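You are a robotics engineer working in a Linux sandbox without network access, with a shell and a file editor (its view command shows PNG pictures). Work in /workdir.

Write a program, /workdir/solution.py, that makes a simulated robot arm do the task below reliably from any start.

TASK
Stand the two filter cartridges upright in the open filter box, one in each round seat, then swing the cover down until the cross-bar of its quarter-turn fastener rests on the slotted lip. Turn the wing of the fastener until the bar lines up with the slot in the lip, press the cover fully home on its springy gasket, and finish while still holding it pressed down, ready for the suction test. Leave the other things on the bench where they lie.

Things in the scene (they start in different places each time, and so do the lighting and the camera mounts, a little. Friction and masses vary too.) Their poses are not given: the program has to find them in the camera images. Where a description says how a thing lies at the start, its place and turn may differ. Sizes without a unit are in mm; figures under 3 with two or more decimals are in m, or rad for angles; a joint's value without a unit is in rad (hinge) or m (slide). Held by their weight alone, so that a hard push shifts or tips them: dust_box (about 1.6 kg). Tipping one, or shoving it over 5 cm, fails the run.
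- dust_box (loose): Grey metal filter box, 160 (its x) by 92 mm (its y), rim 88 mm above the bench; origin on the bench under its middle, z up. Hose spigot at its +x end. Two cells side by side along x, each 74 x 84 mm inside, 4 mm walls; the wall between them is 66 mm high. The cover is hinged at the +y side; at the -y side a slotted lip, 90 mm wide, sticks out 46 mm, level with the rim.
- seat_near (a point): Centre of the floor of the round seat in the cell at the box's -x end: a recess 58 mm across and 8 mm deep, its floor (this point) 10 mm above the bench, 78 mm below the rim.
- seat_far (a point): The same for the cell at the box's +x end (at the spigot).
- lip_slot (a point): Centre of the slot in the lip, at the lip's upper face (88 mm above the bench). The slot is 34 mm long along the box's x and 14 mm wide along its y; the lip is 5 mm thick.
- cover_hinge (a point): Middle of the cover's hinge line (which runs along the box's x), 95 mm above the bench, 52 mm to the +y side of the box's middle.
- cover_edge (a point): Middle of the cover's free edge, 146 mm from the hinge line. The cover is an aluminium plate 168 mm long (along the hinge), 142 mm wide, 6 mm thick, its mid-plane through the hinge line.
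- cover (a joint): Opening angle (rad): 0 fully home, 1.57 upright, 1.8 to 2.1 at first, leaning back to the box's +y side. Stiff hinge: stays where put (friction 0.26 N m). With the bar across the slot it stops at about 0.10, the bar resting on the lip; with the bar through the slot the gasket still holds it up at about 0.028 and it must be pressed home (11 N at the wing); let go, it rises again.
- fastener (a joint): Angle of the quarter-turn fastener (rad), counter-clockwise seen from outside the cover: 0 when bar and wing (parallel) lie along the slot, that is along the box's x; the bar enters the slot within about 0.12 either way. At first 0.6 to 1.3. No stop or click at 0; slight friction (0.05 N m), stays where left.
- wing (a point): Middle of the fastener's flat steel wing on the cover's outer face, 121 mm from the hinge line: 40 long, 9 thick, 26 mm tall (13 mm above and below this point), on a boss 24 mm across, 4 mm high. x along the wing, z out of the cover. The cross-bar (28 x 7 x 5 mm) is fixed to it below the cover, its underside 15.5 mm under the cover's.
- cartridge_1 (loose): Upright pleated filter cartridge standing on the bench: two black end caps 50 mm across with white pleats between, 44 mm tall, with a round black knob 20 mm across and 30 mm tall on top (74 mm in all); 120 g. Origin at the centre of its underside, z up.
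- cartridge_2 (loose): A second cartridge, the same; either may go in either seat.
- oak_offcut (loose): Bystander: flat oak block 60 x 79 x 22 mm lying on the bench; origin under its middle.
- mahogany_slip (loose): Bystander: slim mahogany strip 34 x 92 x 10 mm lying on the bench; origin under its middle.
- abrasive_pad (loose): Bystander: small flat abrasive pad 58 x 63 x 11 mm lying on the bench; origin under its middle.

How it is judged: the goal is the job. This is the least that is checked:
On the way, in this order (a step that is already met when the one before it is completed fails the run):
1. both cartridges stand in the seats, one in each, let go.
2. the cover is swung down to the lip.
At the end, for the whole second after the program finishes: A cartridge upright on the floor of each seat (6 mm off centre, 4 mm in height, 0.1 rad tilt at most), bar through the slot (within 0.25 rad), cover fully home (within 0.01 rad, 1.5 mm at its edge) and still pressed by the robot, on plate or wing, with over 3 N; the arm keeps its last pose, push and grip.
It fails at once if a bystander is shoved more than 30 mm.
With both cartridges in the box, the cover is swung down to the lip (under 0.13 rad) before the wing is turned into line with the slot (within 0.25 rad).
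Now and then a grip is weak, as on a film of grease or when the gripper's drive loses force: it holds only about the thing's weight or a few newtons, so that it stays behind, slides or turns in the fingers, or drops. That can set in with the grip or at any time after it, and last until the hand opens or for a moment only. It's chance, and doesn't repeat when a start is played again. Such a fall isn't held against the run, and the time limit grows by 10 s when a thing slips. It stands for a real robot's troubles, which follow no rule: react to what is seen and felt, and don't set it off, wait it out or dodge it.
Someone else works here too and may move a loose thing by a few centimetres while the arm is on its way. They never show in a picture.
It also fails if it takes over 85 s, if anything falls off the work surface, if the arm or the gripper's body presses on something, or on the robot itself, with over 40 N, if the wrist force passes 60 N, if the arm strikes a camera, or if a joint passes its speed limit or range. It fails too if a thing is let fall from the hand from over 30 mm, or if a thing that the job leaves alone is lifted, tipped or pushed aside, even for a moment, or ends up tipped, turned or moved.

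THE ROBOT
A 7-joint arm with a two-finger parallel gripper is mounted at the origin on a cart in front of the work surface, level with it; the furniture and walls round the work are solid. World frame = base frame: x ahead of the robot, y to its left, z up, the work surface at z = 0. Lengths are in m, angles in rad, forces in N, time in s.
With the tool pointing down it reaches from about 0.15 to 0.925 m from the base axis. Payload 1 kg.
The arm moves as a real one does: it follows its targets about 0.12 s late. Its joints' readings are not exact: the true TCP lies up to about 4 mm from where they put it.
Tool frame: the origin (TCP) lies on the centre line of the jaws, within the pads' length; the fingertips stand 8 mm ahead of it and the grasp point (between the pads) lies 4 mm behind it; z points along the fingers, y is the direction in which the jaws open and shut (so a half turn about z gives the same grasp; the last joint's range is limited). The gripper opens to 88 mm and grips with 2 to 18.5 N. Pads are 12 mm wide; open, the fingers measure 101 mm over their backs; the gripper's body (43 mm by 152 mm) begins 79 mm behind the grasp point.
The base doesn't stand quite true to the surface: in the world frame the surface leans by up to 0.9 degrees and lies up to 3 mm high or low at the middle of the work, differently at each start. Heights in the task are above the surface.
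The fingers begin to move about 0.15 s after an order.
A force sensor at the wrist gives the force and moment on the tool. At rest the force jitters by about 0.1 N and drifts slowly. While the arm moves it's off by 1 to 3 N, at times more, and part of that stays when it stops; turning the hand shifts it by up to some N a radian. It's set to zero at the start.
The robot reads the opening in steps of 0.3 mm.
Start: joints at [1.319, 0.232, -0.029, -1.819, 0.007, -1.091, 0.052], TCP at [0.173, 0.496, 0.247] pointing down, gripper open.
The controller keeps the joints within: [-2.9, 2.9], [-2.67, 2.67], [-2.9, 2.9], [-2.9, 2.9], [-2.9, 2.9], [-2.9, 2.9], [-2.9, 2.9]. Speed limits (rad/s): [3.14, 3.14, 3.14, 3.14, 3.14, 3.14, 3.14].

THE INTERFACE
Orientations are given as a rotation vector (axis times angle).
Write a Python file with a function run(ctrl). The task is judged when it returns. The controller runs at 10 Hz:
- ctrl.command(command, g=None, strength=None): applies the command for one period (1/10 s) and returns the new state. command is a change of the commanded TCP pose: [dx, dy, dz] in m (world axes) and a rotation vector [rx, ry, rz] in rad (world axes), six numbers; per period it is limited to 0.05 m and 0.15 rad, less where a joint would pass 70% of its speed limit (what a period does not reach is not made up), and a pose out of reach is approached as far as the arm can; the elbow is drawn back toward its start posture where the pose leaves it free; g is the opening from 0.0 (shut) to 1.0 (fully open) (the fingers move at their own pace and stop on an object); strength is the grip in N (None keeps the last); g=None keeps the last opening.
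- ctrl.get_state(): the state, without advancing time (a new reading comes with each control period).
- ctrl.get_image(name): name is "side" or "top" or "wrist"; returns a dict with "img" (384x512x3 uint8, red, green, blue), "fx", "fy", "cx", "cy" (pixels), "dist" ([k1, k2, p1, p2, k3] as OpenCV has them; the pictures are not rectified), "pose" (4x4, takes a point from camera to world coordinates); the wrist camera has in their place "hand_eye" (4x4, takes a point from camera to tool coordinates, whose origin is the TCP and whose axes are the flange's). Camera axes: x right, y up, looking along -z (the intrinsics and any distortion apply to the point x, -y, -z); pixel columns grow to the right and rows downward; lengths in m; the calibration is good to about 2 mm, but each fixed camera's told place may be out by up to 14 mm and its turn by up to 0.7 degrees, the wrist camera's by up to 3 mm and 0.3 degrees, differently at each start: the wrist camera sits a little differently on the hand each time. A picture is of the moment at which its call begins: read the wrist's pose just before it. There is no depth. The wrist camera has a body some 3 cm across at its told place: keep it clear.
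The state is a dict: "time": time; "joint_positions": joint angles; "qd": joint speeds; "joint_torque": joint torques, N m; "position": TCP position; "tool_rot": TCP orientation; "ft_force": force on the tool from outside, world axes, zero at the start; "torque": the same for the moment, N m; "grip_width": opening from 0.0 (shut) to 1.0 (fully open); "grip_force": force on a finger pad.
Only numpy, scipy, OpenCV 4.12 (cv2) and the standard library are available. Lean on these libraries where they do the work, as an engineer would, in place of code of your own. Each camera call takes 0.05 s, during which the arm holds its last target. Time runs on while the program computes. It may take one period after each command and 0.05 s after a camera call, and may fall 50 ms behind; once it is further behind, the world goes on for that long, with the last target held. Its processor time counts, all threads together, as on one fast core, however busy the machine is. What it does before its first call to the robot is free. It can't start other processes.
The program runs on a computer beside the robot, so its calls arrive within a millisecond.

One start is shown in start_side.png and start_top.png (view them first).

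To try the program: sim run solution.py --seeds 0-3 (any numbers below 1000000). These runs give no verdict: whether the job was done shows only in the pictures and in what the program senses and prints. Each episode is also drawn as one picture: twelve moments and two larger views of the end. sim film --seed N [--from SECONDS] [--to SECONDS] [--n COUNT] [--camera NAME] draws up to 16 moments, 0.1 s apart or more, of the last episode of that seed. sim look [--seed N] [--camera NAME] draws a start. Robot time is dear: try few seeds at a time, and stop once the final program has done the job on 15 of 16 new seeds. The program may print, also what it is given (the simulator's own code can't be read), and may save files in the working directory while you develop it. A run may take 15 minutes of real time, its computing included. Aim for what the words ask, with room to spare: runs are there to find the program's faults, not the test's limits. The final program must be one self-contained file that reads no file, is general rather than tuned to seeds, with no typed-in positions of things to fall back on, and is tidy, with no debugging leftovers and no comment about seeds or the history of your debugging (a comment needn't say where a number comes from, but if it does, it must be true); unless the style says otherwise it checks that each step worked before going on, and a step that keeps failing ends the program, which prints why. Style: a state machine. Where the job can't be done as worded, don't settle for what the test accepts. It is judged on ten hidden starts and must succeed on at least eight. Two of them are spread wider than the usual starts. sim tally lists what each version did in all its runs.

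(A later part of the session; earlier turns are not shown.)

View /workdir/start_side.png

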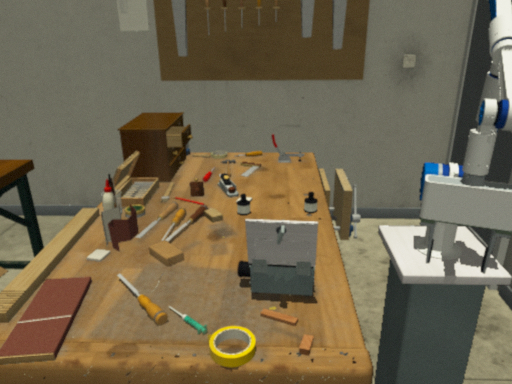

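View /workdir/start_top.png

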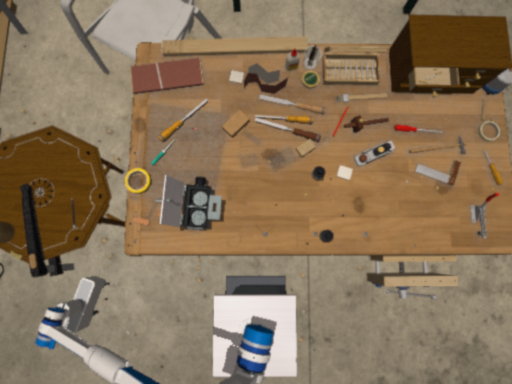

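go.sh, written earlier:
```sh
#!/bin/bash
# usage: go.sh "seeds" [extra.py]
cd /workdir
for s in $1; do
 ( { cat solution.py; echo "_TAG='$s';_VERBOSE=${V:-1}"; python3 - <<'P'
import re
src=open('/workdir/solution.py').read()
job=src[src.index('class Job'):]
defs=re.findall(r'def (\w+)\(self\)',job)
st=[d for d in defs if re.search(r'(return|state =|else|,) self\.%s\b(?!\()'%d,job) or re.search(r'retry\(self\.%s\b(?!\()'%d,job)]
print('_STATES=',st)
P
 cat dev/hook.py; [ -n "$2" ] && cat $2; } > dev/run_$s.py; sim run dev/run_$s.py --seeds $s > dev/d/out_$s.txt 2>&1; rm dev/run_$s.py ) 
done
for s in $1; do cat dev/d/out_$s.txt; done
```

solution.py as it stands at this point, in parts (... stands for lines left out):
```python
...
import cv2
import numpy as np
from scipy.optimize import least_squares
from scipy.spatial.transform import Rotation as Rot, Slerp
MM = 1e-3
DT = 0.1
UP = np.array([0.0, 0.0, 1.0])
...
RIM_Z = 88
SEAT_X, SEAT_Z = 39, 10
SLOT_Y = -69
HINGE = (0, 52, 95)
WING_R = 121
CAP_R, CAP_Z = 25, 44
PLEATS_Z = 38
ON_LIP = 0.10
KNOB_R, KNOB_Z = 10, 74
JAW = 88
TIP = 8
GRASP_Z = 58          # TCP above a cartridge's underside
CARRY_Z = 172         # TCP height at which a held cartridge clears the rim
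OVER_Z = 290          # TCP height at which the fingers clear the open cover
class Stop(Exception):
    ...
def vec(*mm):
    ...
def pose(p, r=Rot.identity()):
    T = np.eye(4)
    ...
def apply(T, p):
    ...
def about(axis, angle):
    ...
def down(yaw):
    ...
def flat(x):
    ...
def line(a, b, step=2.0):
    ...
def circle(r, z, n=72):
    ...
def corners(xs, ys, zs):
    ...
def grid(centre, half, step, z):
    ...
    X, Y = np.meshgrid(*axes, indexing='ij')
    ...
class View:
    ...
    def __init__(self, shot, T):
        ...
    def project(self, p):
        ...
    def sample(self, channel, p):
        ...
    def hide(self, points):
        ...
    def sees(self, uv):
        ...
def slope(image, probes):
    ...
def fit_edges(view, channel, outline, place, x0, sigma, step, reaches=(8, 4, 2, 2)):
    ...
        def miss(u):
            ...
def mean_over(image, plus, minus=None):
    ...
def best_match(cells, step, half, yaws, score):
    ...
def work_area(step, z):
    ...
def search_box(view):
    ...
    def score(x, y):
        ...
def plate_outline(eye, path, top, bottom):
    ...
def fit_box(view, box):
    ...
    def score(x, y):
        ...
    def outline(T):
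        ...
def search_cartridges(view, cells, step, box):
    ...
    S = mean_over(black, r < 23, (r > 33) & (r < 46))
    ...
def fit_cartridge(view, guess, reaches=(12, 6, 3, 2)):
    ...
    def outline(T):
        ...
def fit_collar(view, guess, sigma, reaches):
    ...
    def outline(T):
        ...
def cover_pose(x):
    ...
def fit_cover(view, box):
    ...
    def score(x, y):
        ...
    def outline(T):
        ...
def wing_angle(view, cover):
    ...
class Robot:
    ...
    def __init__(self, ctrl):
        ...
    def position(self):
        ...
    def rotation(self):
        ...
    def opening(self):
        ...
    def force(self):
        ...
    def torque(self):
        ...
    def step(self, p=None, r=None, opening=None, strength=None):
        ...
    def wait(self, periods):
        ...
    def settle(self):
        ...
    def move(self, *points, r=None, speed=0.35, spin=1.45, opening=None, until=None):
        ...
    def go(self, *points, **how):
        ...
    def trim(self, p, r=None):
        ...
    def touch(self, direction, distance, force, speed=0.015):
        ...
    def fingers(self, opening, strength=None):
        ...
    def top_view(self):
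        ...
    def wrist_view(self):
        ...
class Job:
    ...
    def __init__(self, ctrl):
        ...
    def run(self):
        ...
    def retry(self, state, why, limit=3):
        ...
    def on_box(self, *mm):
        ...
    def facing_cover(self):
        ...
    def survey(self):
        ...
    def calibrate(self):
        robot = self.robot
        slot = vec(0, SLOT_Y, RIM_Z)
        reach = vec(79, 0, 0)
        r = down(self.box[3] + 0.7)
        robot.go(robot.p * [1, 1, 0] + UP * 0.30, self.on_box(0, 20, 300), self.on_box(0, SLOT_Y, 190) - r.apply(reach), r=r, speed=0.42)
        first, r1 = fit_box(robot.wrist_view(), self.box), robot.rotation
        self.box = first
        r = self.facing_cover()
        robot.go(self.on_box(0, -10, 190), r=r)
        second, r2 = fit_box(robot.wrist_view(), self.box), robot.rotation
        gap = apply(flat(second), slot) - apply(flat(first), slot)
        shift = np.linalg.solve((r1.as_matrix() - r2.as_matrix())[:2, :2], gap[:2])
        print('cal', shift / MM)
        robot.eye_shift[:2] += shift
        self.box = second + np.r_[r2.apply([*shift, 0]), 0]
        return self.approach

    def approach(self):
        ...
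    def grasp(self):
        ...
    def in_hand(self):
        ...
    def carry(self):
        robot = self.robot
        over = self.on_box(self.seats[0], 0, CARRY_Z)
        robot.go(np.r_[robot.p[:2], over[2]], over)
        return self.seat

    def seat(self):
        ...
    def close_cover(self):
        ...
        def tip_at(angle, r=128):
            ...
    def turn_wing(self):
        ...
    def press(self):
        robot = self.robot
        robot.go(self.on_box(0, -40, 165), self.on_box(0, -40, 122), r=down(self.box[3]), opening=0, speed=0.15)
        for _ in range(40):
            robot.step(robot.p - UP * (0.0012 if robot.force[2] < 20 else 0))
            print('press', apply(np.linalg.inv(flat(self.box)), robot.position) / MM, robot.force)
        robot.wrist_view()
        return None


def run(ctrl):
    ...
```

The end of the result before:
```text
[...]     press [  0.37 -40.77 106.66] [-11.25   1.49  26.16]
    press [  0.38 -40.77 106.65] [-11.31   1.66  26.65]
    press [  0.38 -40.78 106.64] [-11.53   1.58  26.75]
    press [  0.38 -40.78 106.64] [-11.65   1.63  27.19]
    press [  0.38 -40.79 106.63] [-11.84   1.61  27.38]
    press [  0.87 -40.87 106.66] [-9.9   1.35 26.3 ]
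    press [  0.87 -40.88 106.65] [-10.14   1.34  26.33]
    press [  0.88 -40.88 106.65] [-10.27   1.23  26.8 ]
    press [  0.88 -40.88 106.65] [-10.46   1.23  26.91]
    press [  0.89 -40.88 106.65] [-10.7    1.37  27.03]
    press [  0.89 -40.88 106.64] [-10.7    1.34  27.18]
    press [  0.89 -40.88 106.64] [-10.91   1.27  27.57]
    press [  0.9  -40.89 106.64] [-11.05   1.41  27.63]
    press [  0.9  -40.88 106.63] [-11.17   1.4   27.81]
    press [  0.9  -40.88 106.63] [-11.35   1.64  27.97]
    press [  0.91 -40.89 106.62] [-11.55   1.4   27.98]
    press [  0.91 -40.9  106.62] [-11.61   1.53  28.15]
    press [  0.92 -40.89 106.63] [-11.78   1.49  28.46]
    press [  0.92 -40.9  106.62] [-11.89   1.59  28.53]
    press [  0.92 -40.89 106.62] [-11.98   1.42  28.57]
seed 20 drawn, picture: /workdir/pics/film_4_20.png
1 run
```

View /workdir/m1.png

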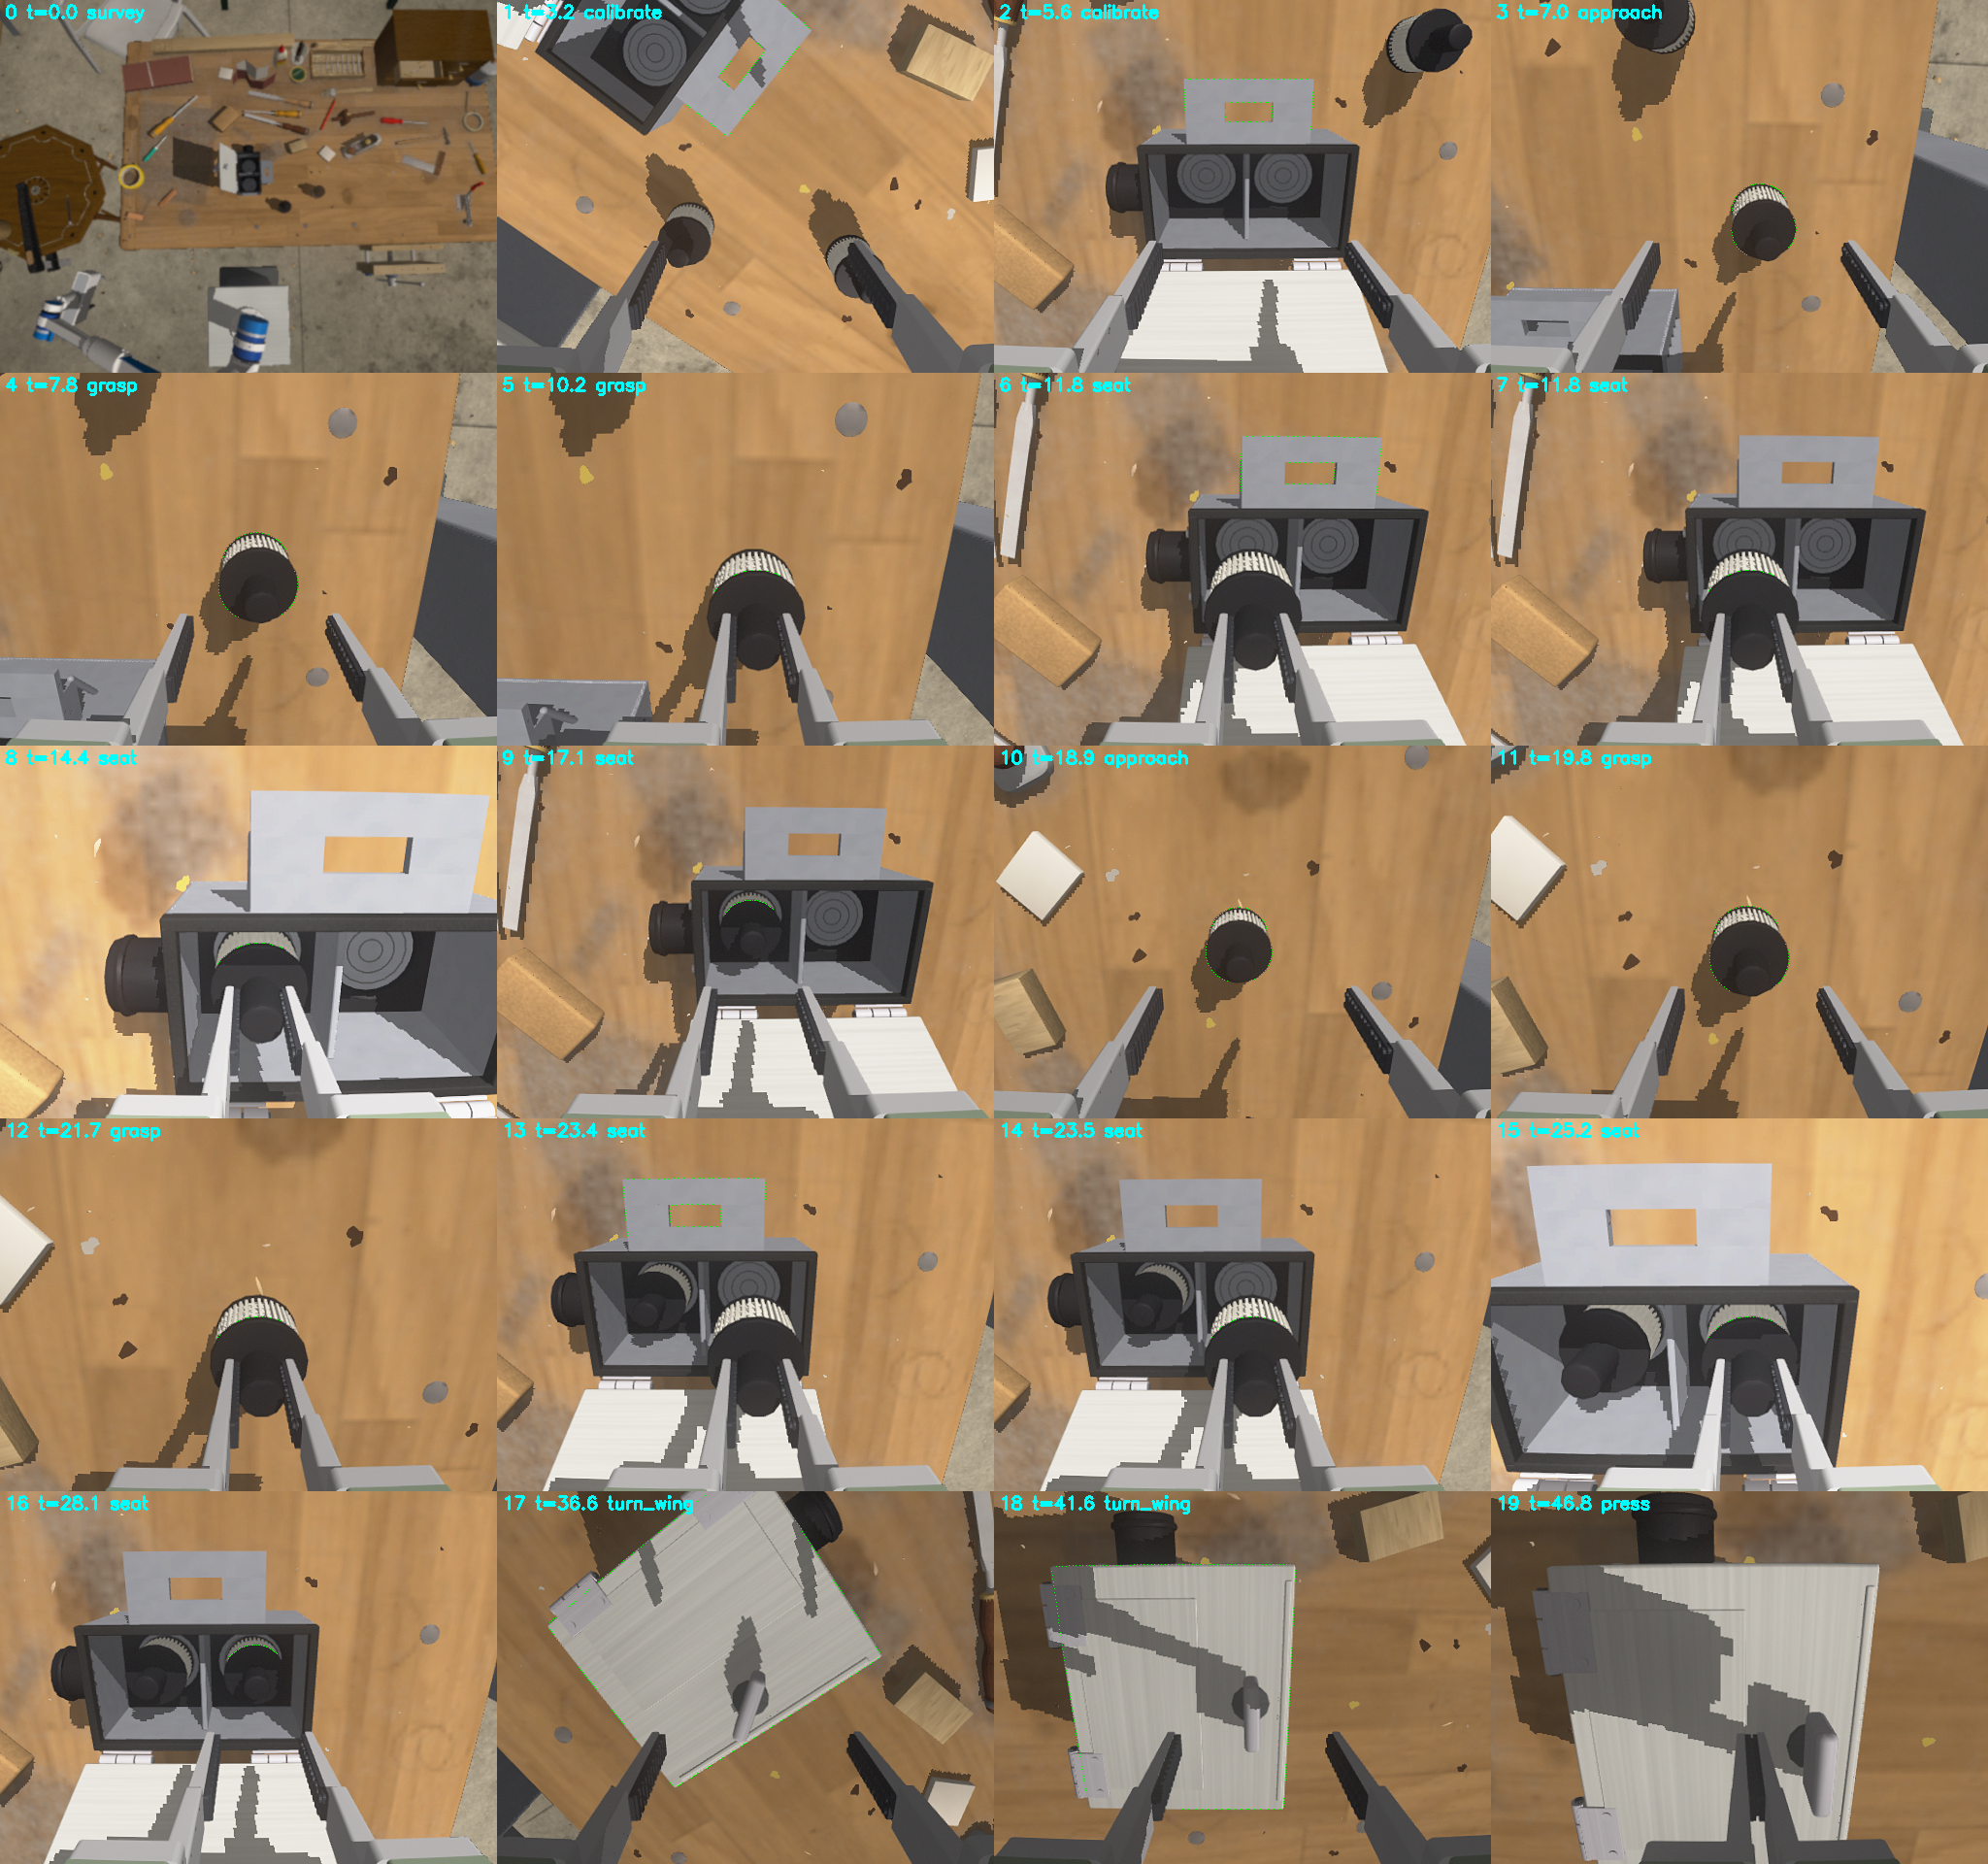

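```bash
cd /workdir; python3 - <<'E'
s=open('solution.py').read()
old=s[s.index("        for _ in range(40):"):s.index("        robot.wrist_view()\n        return None")]
s=s.replace(old,'''        for _ in range(22):
            f = robot.force
            robot.step(robot.p + np.r_[f[:2] * 0.06, -np.clip((20 - f[2]) * 0.09, -1, 1.5)] * MM)
            if _ > 8: print('press', apply(np.linalg.inv(flat(self.box)), robot.position) / MM, robot.force)
''')
s=s.replace('''        robot.go(np.r_[robot.p[:2], over[2]], over)
''','''        robot.go(np.r_[robot.p[:2], over[2]], over, until=lambda: round(robot.state['time'] * 10) % 3 == 0 and self.in_hand() is False)
''')
open('solution.py','w').write(s)
E
time V=0 dev/go.sh "2 3 6 13 16 23"
```

```text
seed 2: ran (48.63 s, 0.28 s of it while the program computed)
  peaks (forces smoothed over 0.04 s; joint_speed as a share of its limit): {'wrist_N': 23.16, 'joint_speed': 0.46}; upsets: ['cartridge_1 was moved 19 mm at 6.4 s']
  printed:
    [0.0] survey
    [0.0] calibrate
    cal [ 2.59 -0.31]
    [5.5] approach
    [7.0] grasp
    grip 19.620245120290512 18.493244647979736 [-0.09 -0.17 -0.87] [-0.19  0.03 57.71]
    hand 10.3 19.6 18.5 [  1.09  -0.33 -57.57]
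    [10.3] carry
    hand 10.5 19.6 18.5 [  1.05  -0.44 -57.21]
    hand 10.8 19.6 18.5 [  1.05  -0.4  -57.29]
    hand 11.1 19.6 18.5 [  1.09  -0.47 -57.1 ]
    hand 11.4 19.6 18.5 [  1.12  -0.43 -57.18]
    hand 11.7 19.6 18.5 [  1.09  -0.43 -57.27]
    hand 12.0 19.6 18.5 [  1.13  -0.43 -57.19]
    [12.3] seat
    hand 12.3 19.6 18.5 [  1.08  -0.39 -57.39]
    hand 14.8 19.6 18.5 [  1.1   -0.39 -57.44]
    touch True [-0.02  0.47 -1.22] [-0.    0.41 -3.85] [-2.63  0.06  7.39] [ 0.02  0.53 -0.  ]
    seated [-0.39  0.24  0.  ]
    [18.1] approach
    [20.0] grasp
    grip 19.620245120290512 18.490421175956726 [-0.23  0.01  0.68] [-0.18 -0.01 57.94]
    hand 23.2 19.6 18.5 [  1.12  -0.2  -58.1 ]
    [23.2] carry
    hand 23.4 19.6 18.5 [  1.07  -0.29 -57.77]
    hand 23.7 19.6 18.5 [  1.08  -0.23 -57.98]
    hand 24.0 19.6 18.5 [  1.18  -0.35 -57.73]
    hand 24.3 19.6 18.5 [  1.15  -0.28 -57.9 ]
    hand 24.6 19.6 18.5 [  1.14  -0.28 -57.85]
    hand 24.9 19.6 18.5 [  1.14  -0.28 -57.89]
    hand 25.2 19.6 18.5 [  1.16  -0.26 -57.86]
    [25.7] seat
    hand 25.7 19.6 18.5 [  1.12  -0.26 -57.96]
    hand 27.5 19.6 18.5 [  1.1   -0.29 -57.9 ]
    touch True [-0.6  -0.07 -0.58] [-0.5  -0.07 -2.02] [0.01 0.25 3.34] [0.02 0.03 0.  ]
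    seated [-1.09 -0.13  0.  ]
    [30.3] close_cover
    touch True [ -0.52 -74.99 120.07] [-1.7  -0.49  5.05]
    [38.6] turn_wing
    wing 1.100000000000002
    grip 8.97875624148888 [ 2.1  -1.68 -1.22] [-0.28 -0.37  0.08]
    turned 8.97875624148888 [ 1.77 -2.64 -0.28] [-0.47 -0.38  0.09]
    wing 0.020000000000001128
    [43.9] press
    press [  0.01 -40.57 110.01] [-3.31 -0.18  7.53]
    press [  0.02 -40.62 109.25] [-3.81 -0.08  9.47]
    press [  0.03 -40.64 108.59] [-4.57 -0.15 10.7 ]
    press [  0.03 -40.65 108.05] [-4.84  0.04 12.25]
    press [  0.03 -40.67 107.62] [-5.14  0.11 13.25]
    press [  0.04 -40.68 107.4 ] [-5.89  0.22 16.06]
    press [  0.06 -40.69 107.33] [-6.86  0.56 19.28]
    press [  0.07 -40.7  107.28] [-7.68  0.63 21.86]
    press [  0.06 -40.7  107.28] [-7.14  0.44 21.29]
    press [  0.02 -40.7  107.31] [-6.01  0.31 20.04]
    press [ -0.   -40.71 107.33] [-5.    0.18 19.11]
    press [ -0.02 -40.71 107.33] [-4.34  0.2  18.36]
    press [ -0.04 -40.72 107.33] [-4.13  0.09 18.37]
seed 2 drawn, picture: /workdir/pics/film_5_2.png
1 run
seed 3: ran (46.24 s, 0.29 s of it while the program computed)
  peaks (forces smoothed over 0.04 s; joint_speed as a share of its limit): {'wrist_N': 23.53, 'joint_speed': 0.46}; upsets: ['cartridge_1 was moved 25 mm at 2.3 s']
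  printed:
    [0.0] survey
    [0.0] calibrate
    cal [0.6  0.65]
    [5.6] approach
    [7.0] grasp
    grip 19.620245120290512 18.50022464990616 [-0.1  -0.23 -0.4 ] [-0.27 -0.64 58.7 ]
    hand 9.9 19.6 18.5 [  0.5    0.67 -57.15]
    [9.9] carry
    hand 10.2 19.6 18.5 [  0.52   0.58 -56.84]
    hand 10.5 19.6 18.5 [  0.57   0.62 -57.13]
    hand 10.8 19.6 18.5 [  0.61   0.61 -57.02]
    hand 11.1 19.6 18.5 [  0.6    0.62 -56.83]
    [11.6] seat
    hand 11.6 19.6 18.5 [  0.56   0.6  -56.91]
    hand 13.0 19.6 18.5 [  0.54   0.61 -56.99]
    touch True [-0.24 -0.15 -0.41] [-0.31 -0.05 -2.98] [-2.13 -0.16  6.69] [0.01 0.31 0.02]
    seated [-0.2   0.11 -0.  ]
    [16.2] approach
    [17.7] grasp
    grip 19.620245120290512 18.50219875574112 [-0.6   0.28  1.17] [-0.35 -0.23 58.09]
    hand 20.9 19.6 18.5 [  0.62   0.29 -56.67]
    [20.9] carry
    hand 21.0 19.6 18.5 [  0.6    0.27 -56.62]
    hand 21.3 19.6 18.5 [  0.58   0.27 -56.61]
    hand 21.6 19.6 18.5 [  0.67   0.19 -56.43]
    hand 21.9 19.6 18.5 [  0.7    0.17 -56.39]
    hand 22.2 19.6 18.5 [  0.69   0.27 -56.52]
    [22.8] seat
    hand 22.8 19.6 18.5 [  0.62   0.25 -56.57]
    hand 24.6 19.6 18.5 [  0.63   0.32 -56.72]
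    touch True [-0.77 -0.07 -2.38] [-0.62 -0.05 -3.82] [-0.44 -0.03  3.07] [0.   0.03 0.01]
    seated [-0.7  -0.27 -0.01]
    [27.5] close_cover
    touch True [ -0.54 -73.96 117.66] [-2.3  -0.46  6.24]
    [36.1] turn_wing
    wing 1.080000000000002
    grip 8.97875624148888 [ 0.19 -0.12 -0.72] [-0.02 -0.23  0.  ]
    turned 8.97875624148888 [ 0.67 -0.47  0.99] [ 0.01 -0.26  0.06]
    wing 1.1102230246251565e-15
    [41.5] press
    press [ -0.02 -40.78 108.93] [ 0.15 -1.01  1.92]
    press [  0.07 -40.87 108.55] [-2.41 -0.52  7.52]
    press [  0.08 -40.92 107.71] [-3.03 -0.23  9.1 ]
    press [  0.1  -40.97 107.  ] [-3.82 -0.47 10.9 ]
    press [  0.12 -41.   106.44] [-4.06 -0.18 11.99]
    press [  0.13 -41.01 105.98] [-4.26  0.05 14.03]
    press [  0.14 -41.04 105.91] [-5.54  0.18 17.34]
    press [  0.16 -41.07 105.84] [-6.3   0.45 20.29]
    press [  0.17 -41.08 105.79] [-7.    0.44 22.62]
    press [  0.15 -41.06 105.81] [-6.23  0.31 21.73]
    press [  0.12 -41.04 105.84] [-5.25  0.19 20.02]
    press [  0.1  -41.02 105.85] [-4.47  0.03 19.17]
    press [  0.08 -41.02 105.86] [-3.88 -0.09 18.67]
seed 3 drawn, picture: /workdir/pics/film_6_3.png
1 run
seed 6: ran (46.94 s, 0.29 s of it while the program computed)
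  peaks (forces smoothed over 0.04 s; joint_speed as a share of its limit): {'wrist_N': 24.26, 'joint_speed': 0.49}
  printed:
    [0.0] survey
    [0.0] calibrate
    cal [ 0.95 -0.22]
    [5.3] approach
    [6.9] grasp
    grip 19.620245120290512 18.47716212272644 [ 0.04 -0.27 -1.06] [-0.38  0.06 57.49]
    hand 10.2 19.6 18.5 [  0.58  -0.06 -56.95]
    [10.2] carry
    hand 10.5 19.6 18.5 [  0.57  -0.09 -56.78]
    hand 10.8 19.6 18.5 [  0.65  -0.09 -56.83]
    hand 11.1 19.6 18.5 [  0.67  -0.07 -56.81]
    hand 11.4 19.6 18.5 [  0.62  -0.03 -56.89]
    hand 11.7 19.6 18.5 [  0.6    0.03 -57.1 ]
    [12.1] seat
    hand 12.2 19.6 18.5 [  0.65  -0.04 -56.91]
    hand 13.9 19.6 18.5 [  0.59  -0.06 -56.9 ]
    touch True [ 0.08 -0.08 -1.56] [ 0.14 -0.04 -3.54] [-1.58  0.49  9.14] [0.09 0.37 0.  ]
    seated [ 2.26 -5.97 -0.01]
    [16.9] approach
    [18.6] grasp
    grip 19.620245120290512 18.47183346748352 [ 0.08 -0.23 -1.33] [-0.34  0.27 57.45]
    hand 21.4 19.6 18.5 [  0.65  -0.27 -56.24]
    [21.4] carry
    hand 21.6 19.6 18.5 [  0.64  -0.3  -56.14]
    hand 21.9 19.6 18.5 [  0.65  -0.27 -56.29]
    hand 22.2 19.6 18.5 [  0.75  -0.36 -55.99]
    hand 22.5 19.6 18.5 [  0.73  -0.3  -56.09]
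    hand 22.8 19.6 18.5 [  0.72  -0.3  -56.13]
    hand 23.1 19.6 18.5 [  0.66  -0.2  -56.36]
    [23.6] seat
    hand 23.6 19.6 18.5 [  0.69  -0.27 -56.27]
    hand 25.4 19.6 18.5 [  0.65  -0.26 -56.35]
    touch True [ 0.46  0.   -0.79] [ 0.35  0.1  -3.55] [-3.89  0.69 15.59] [0.1  0.73 0.01]
    seated [ 2.87 -5.5  -0.02]
    [28.3] close_cover
    touch True [ -0.59 -74.08 116.38] [-1.97 -0.02  9.54]
    [37.1] turn_wing
    wing 0.940000000000002
    grip 8.97875624148888 [ 1.95 -1.09 -1.26] [-0.15 -0.28  0.05]
    turned 8.97875624148888 [ 2.58 -2.6  -1.19] [-0.38 -0.38  0.09]
    wing 0.040000000000001146
    [42.2] press
    press [ -0.24 -41.05 108.89] [-0.02 -0.57  0.75]
    press [ -0.18 -41.11 108.07] [-2.59 -0.22  7.53]
    press [ -0.17 -41.16 107.24] [-3.08 -0.1   9.44]
    press [ -0.18 -41.2  106.47] [-3.94 -0.38 11.05]
    press [ -0.17 -41.23 105.86] [-4.28 -0.3  12.86]
    press [ -0.17 -41.26 105.48] [-5.    0.14 16.01]
    press [ -0.15 -41.28 105.41] [-6.3   0.29 19.23]
    press [ -0.14 -41.31 105.35] [-6.84  0.51 21.85]
    press [ -0.13 -41.31 105.31] [-7.19  0.47 23.75]
    press [ -0.16 -41.28 105.35] [-5.87  0.35 21.46]
    press [ -0.2  -41.25 105.38] [-4.62 -0.12 19.42]
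    press [ -0.21 -41.24 105.41] [-3.99 -0.02 18.66]
    press [ -0.23 -41.24 105.41] [-3.48  0.11 18.38]
seed 6 drawn, picture: /workdir/pics/film_7_6.png
1 run
seed 13: ran (31.25 s, 0.3 s of it while the program computed)
  peaks (forces smoothed over 0.04 s; joint_speed as a share of its limit): {'wrist_N': 8.11, 'joint_speed': 0.46}; upsets: ['cartridge_1 was moved 32 mm at 7.4 s']
  printed:
    [0.0] survey
    [0.0] calibrate
    cal [ 0.1  -1.29]
    [5.5] approach
    [7.0] grasp
    grip 19.620245120290512 18.465481102466583 [ 0.25 -0.11 -0.7 ] [-0.42  0.05 57.53]
    hand 10.3 19.6 18.5 [  0.97   0.01 -56.43]
    [10.3] carry
    hand 10.5 19.6 18.5 [  1.     0.13 -56.74]
    hand 10.8 19.6 18.5 [  0.96   0.05 -56.5 ]
    hand 11.1 19.6 18.5 [  1.02  -0.01 -56.46]
    hand 11.3 19.6 18.5 [  1.     0.02 -56.43]
    hand 11.7 19.6 18.5 [  0.99   0.07 -56.54]
    hand 11.9 19.6 18.5 [  0.98   0.07 -56.49]
    [12.4] seat
    hand 12.4 19.6 18.5 [  0.99   0.04 -56.48]
    hand 14.2 19.6 18.5 [  0.97   0.06 -56.54]
    touch True [-0.28 -0.03 -1.57] [-0.24  0.2  -3.45] [-1.62 -0.05  5.86] [0.02 0.27 0.02]
    seated [-0.5  -0.48 -0.01]
    [17.1] approach
    [19.2] grasp
    grip 19.620245120290512 18.46407026052475 [ 0.08 -0.28 -0.85] [-0.36  0.05 57.56]
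    hand 22.0 19.6 18.5 [  1.01  -0.05 -56.08]
    [22.0] carry
    hand 22.1 19.6 18.5 [  0.95  -0.07 -55.9 ]
    hand 22.5 19.6 18.5 [  0.94  -0.1  -55.86]
    hand 22.8 19.6 18.5 [  1.    -0.04 -56.08]
    hand 23.1 19.6 18.5 [  0.99  -0.09 -55.88]
    hand 23.4 19.6 18.5 [  1.    -0.06 -55.94]
    hand 23.7 19.6 18.5 [  1.    -0.08 -55.86]
    hand 23.9 19.6 18.5 [  1.     0.   -56.22]
    hand 24.3 19.6 18.5 [  0.98   0.   -56.13]
    [24.9] seat
    hand 24.9 19.6 18.5 [  1.    -0.06 -56.09]
    hand 27.1 19.6 18.5 [  0.98  -0.03 -56.16]
    touch True [ 0.01 -0.12 -0.06] [ 0.01 -0.03 -2.17] [-2.23 -0.07  7.53] [0.05 0.39 0.01]
    Traceback (most recent call last):
      File "/workdir/dev/run_13.py", line 667, in run
        try: _run(_Ctrl(ctrl))
             ~~~~^^^^^^^^^^^^^
      File "/workdir/dev/run_13.py", line 628, in run
        Job(ctrl).run()
        ~~~~~~~~~~~~~^^
      File "/workdir/dev/run_13.py", line 473, in run
        state = state()
      File "/workdir/dev/run_13.py", line 653, in g
        return f(self,*a,**k)
      File "/workdir/dev/run_13.py", line 573, in seat
        print('seated', (c - self.on_box(x, 0, SEAT_Z)) / MM)
                         ~~^~~~~~~~~~~~~~~~~~~~~~~~~~~
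    TypeError: unsupported operand type(s) for -: 'NoneType' and 'float'
seed 13 drawn, picture: /workdir/pics/film_8_13.png
1 run
seed 16: ran (46.64 s, 0.29 s of it while the program computed)
  peaks (forces smoothed over 0.04 s; joint_speed as a share of its limit): {'wrist_N': 23.8, 'joint_speed': 0.48}; upsets: ['cartridge_1 was moved 20 mm at 2.5 s']
  printed:
    [0.0] survey
    [0.0] calibrate
    cal [2.3  0.58]
    [5.5] approach
    [7.3] grasp
    grip 19.620245120290512 18.49223703145981 [ 0.03 -0.39 -0.79] [-0.26  0.12 57.67]
    hand 10.6 19.6 18.5 [  1.18  -0.14 -56.33]
    [10.6] carry
    hand 10.8 19.6 18.5 [  1.18  -0.13 -56.35]
    hand 11.1 19.6 18.5 [  1.2   -0.17 -56.25]
    hand 11.4 19.6 18.5 [  1.25  -0.21 -56.24]
    hand 11.7 19.6 18.5 [  1.24  -0.15 -56.27]
    hand 12.0 19.6 18.5 [  1.23  -0.23 -56.12]
    hand 12.3 19.6 18.5 [  1.22  -0.1  -56.34]
    [12.9] seat
    hand 12.9 19.6 18.5 [  1.24  -0.11 -56.42]
    hand 14.8 19.6 18.5 [  1.2   -0.17 -56.28]
    touch True [-0.24 -0.12 -0.86] [-0.09 -0.05 -3.07] [-2.37  0.95  8.4 ] [ 0.15  0.4  -0.01]
    seated [-0.29  0.1  -0.  ]
    [17.7] approach
    [19.0] grasp
    grip 19.620245120290512 18.48895490169525 [-0.27  0.23  0.27] [-0.03 -0.14 57.84]
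    hand 21.8 19.6 18.5 [  1.24   0.14 -56.91]
    [21.8] carry
    hand 21.9 19.6 18.5 [  1.22   0.12 -56.88]
    hand 22.2 19.6 18.5 [  1.24   0.13 -56.92]
    hand 22.5 19.6 18.5 [  1.35   0.08 -56.77]
    hand 22.8 19.6 18.5 [  1.28   0.04 -56.61]
    hand 23.1 19.6 18.5 [  1.27   0.07 -56.59]
    [23.6] seat
    hand 23.6 19.6 18.5 [  1.29   0.08 -56.69]
    hand 25.4 19.6 18.5 [  1.25   0.14 -56.89]
    touch True [-0.03  0.04 -1.23] [ 0.09  0.05 -3.52] [-3.01  1.36 11.36] [ 0.19  0.53 -0.  ]
    seated [-0.1   0.2  -0.01]
    [28.3] close_cover
    touch True [ -0.61 -73.95 117.08] [-1.17 -0.05  4.68]
    [37.0] turn_wing
    wing 0.6200000000000017
    grip 8.97875624148888 [ 1.32 -1.95 -0.75] [-0.46 -0.22  0.01]
    turned 8.97875624148888 [ 2.5  -3.21 -2.06] [-0.68 -0.47  0.1 ]
    wing 1.1102230246251565e-15
    [41.9] press
    press [  0.15 -40.78 109.77] [-3.06  0.35  7.61]
    press [  0.17 -40.84 108.9 ] [-3.75  0.26  9.26]
    press [  0.17 -40.89 108.15] [-3.91  0.21 11.2 ]
    press [  0.18 -40.92 107.57] [-4.59  0.44 12.52]
    press [  0.19 -40.94 107.2 ] [-5.01  0.96 15.53]
    press [  0.2  -40.96 107.13] [-6.22  1.33 18.62]
    press [  0.21 -40.97 107.07] [-6.87  1.43 21.21]
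    press [  0.21 -40.97 107.03] [-6.9   1.49 23.09]
    press [  0.19 -40.97 107.05] [-6.26  1.34 21.62]
    press [  0.16 -40.96 107.09] [-5.16  1.08 19.77]
    press [  0.13 -40.95 107.11] [-4.22  0.7  18.66]
    press [  0.12 -40.95 107.12] [-3.76  0.64 18.46]
    press [  0.12 -40.95 107.12] [-3.63  0.46 18.43]
seed 16 drawn, picture: /workdir/pics/film_9_16.png
1 run
seed 23: ran (49.27 s, 0.32 s of it while the program computed)
  peaks (forces smoothed over 0.04 s; joint_speed as a share of its limit): {'wrist_N': 24.98, 'joint_speed': 0.48}; upsets: ['cartridge_1 was moved 27 mm at 6.4 s']
  printed:
    [0.0] survey
    [0.0] calibrate
    cal [ 1.29 -0.29]
    [5.3] approach
    [7.3] grasp
    grip 19.620245120290512 18.485435843467712 [ 0.21 -0.11 -0.77] [-0.29  0.19 57.82]
    hand 10.5 19.6 18.5 [  1.19  -0.3  -56.32]
    [10.5] carry
    hand 10.8 19.6 18.5 [  1.16  -0.32 -56.2 ]
    hand 11.1 19.6 18.5 [  1.17  -0.32 -56.23]
    hand 11.4 19.6 18.5 [  1.24  -0.32 -56.27]
    hand 11.7 19.6 18.5 [  1.21  -0.31 -56.3 ]
    hand 12.0 19.6 18.5 [  1.22  -0.29 -56.33]
    hand 12.3 19.6 18.5 [  1.22  -0.31 -56.27]
    [12.8] seat
    hand 12.9 19.6 18.5 [  1.18  -0.38 -56.13]
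    hand 15.0 19.6 18.5 [  1.18  -0.43 -55.98]
    touch True [-0.25 -0.07 -0.69] [-0.17 -0.06 -2.33] [-1.48  0.55  6.  ] [ 0.05  0.19 -0.01]
    seated [-0.72  0.42 -0.01]
    [17.9] approach
    [19.8] grasp
    grip 19.620245120290512 18.48527580499649 [-0.5   0.08  0.74] [-0.16 -0.02 57.43]
    hand 23.4 19.6 18.5 [  1.11  -0.54 -55.43]
    [23.4] carry
    hand 23.7 19.6 18.5 [  1.05  -0.69 -54.97]
    hand 24.0 19.6 18.5 [  1.16  -0.62 -55.25]
    hand 24.3 19.6 18.5 [  1.17  -0.57 -55.35]
    hand 24.6 19.6 18.5 [  1.14  -0.61 -55.14]
    hand 24.9 19.6 18.5 [  1.16  -0.61 -55.21]
    hand 25.2 19.6 18.5 [  1.16  -0.58 -55.27]
    hand 25.5 19.6 18.5 [  1.15  -0.6  -55.14]
    [26.0] seat
    hand 26.1 19.6 18.5 [  1.18  -0.56 -55.29]
    hand 27.8 19.6 18.5 [  1.14  -0.5  -55.59]
    touch True [-0.07  0.14  3.07] [-0.21  0.    0.55] [-3.61 -0.01 13.51] [0.05 0.62 0.01]
    seated [-0.33  0.52 -0.01]
    [30.5] close_cover
    touch True [ -0.47 -74.24 117.18] [-2.81 -0.66  7.48]
    [39.0] turn_wing
    wing 1.2000000000000022
    grip 8.97875624148888 [ 1.15 -1.56 -1.04] [-0.29 -0.3   0.06]
    turned 8.97875624148888 [ 1.04 -5.06  0.41] [-0.71 -0.41  0.13]
    wing -0.019999999999998908
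    [44.6] press
    press [  0.22 -40.79 108.86] [ 0.1  -0.65  0.82]
    press [  0.3  -40.78 107.86] [-2.12 -0.62  7.36]
    press [  0.33 -40.82 107.04] [-3.46 -0.45  9.11]
    press [  0.35 -40.87 106.22] [-3.92 -0.62 11.02]
    press [  0.37 -40.9  105.57] [-4.61 -0.66 12.48]
    press [  0.38 -40.92 105.19] [-5.34 -0.38 16.36]
    press [  0.4  -40.93 105.11] [-6.47 -0.45 20.23]
    press [  0.42 -40.93 105.05] [-7.27 -0.33 23.22]
    press [  0.41 -40.94 105.04] [-7.16 -0.42 23.37]
    press [  0.37 -40.94 105.08] [-5.73 -0.56 21.05]
    press [  0.34 -40.94 105.12] [-4.36 -0.49 19.  ]
    press [  0.32 -40.94 105.14] [-3.98 -0.42 17.94]
    press [  0.31 -40.95 105.13] [-3.44 -0.55 18.1 ]
seed 23 drawn, picture: /workdir/pics/film_10_23.png
1 run

real	5m29.755s
user	0m0.339s
sys	0m0.097s
```

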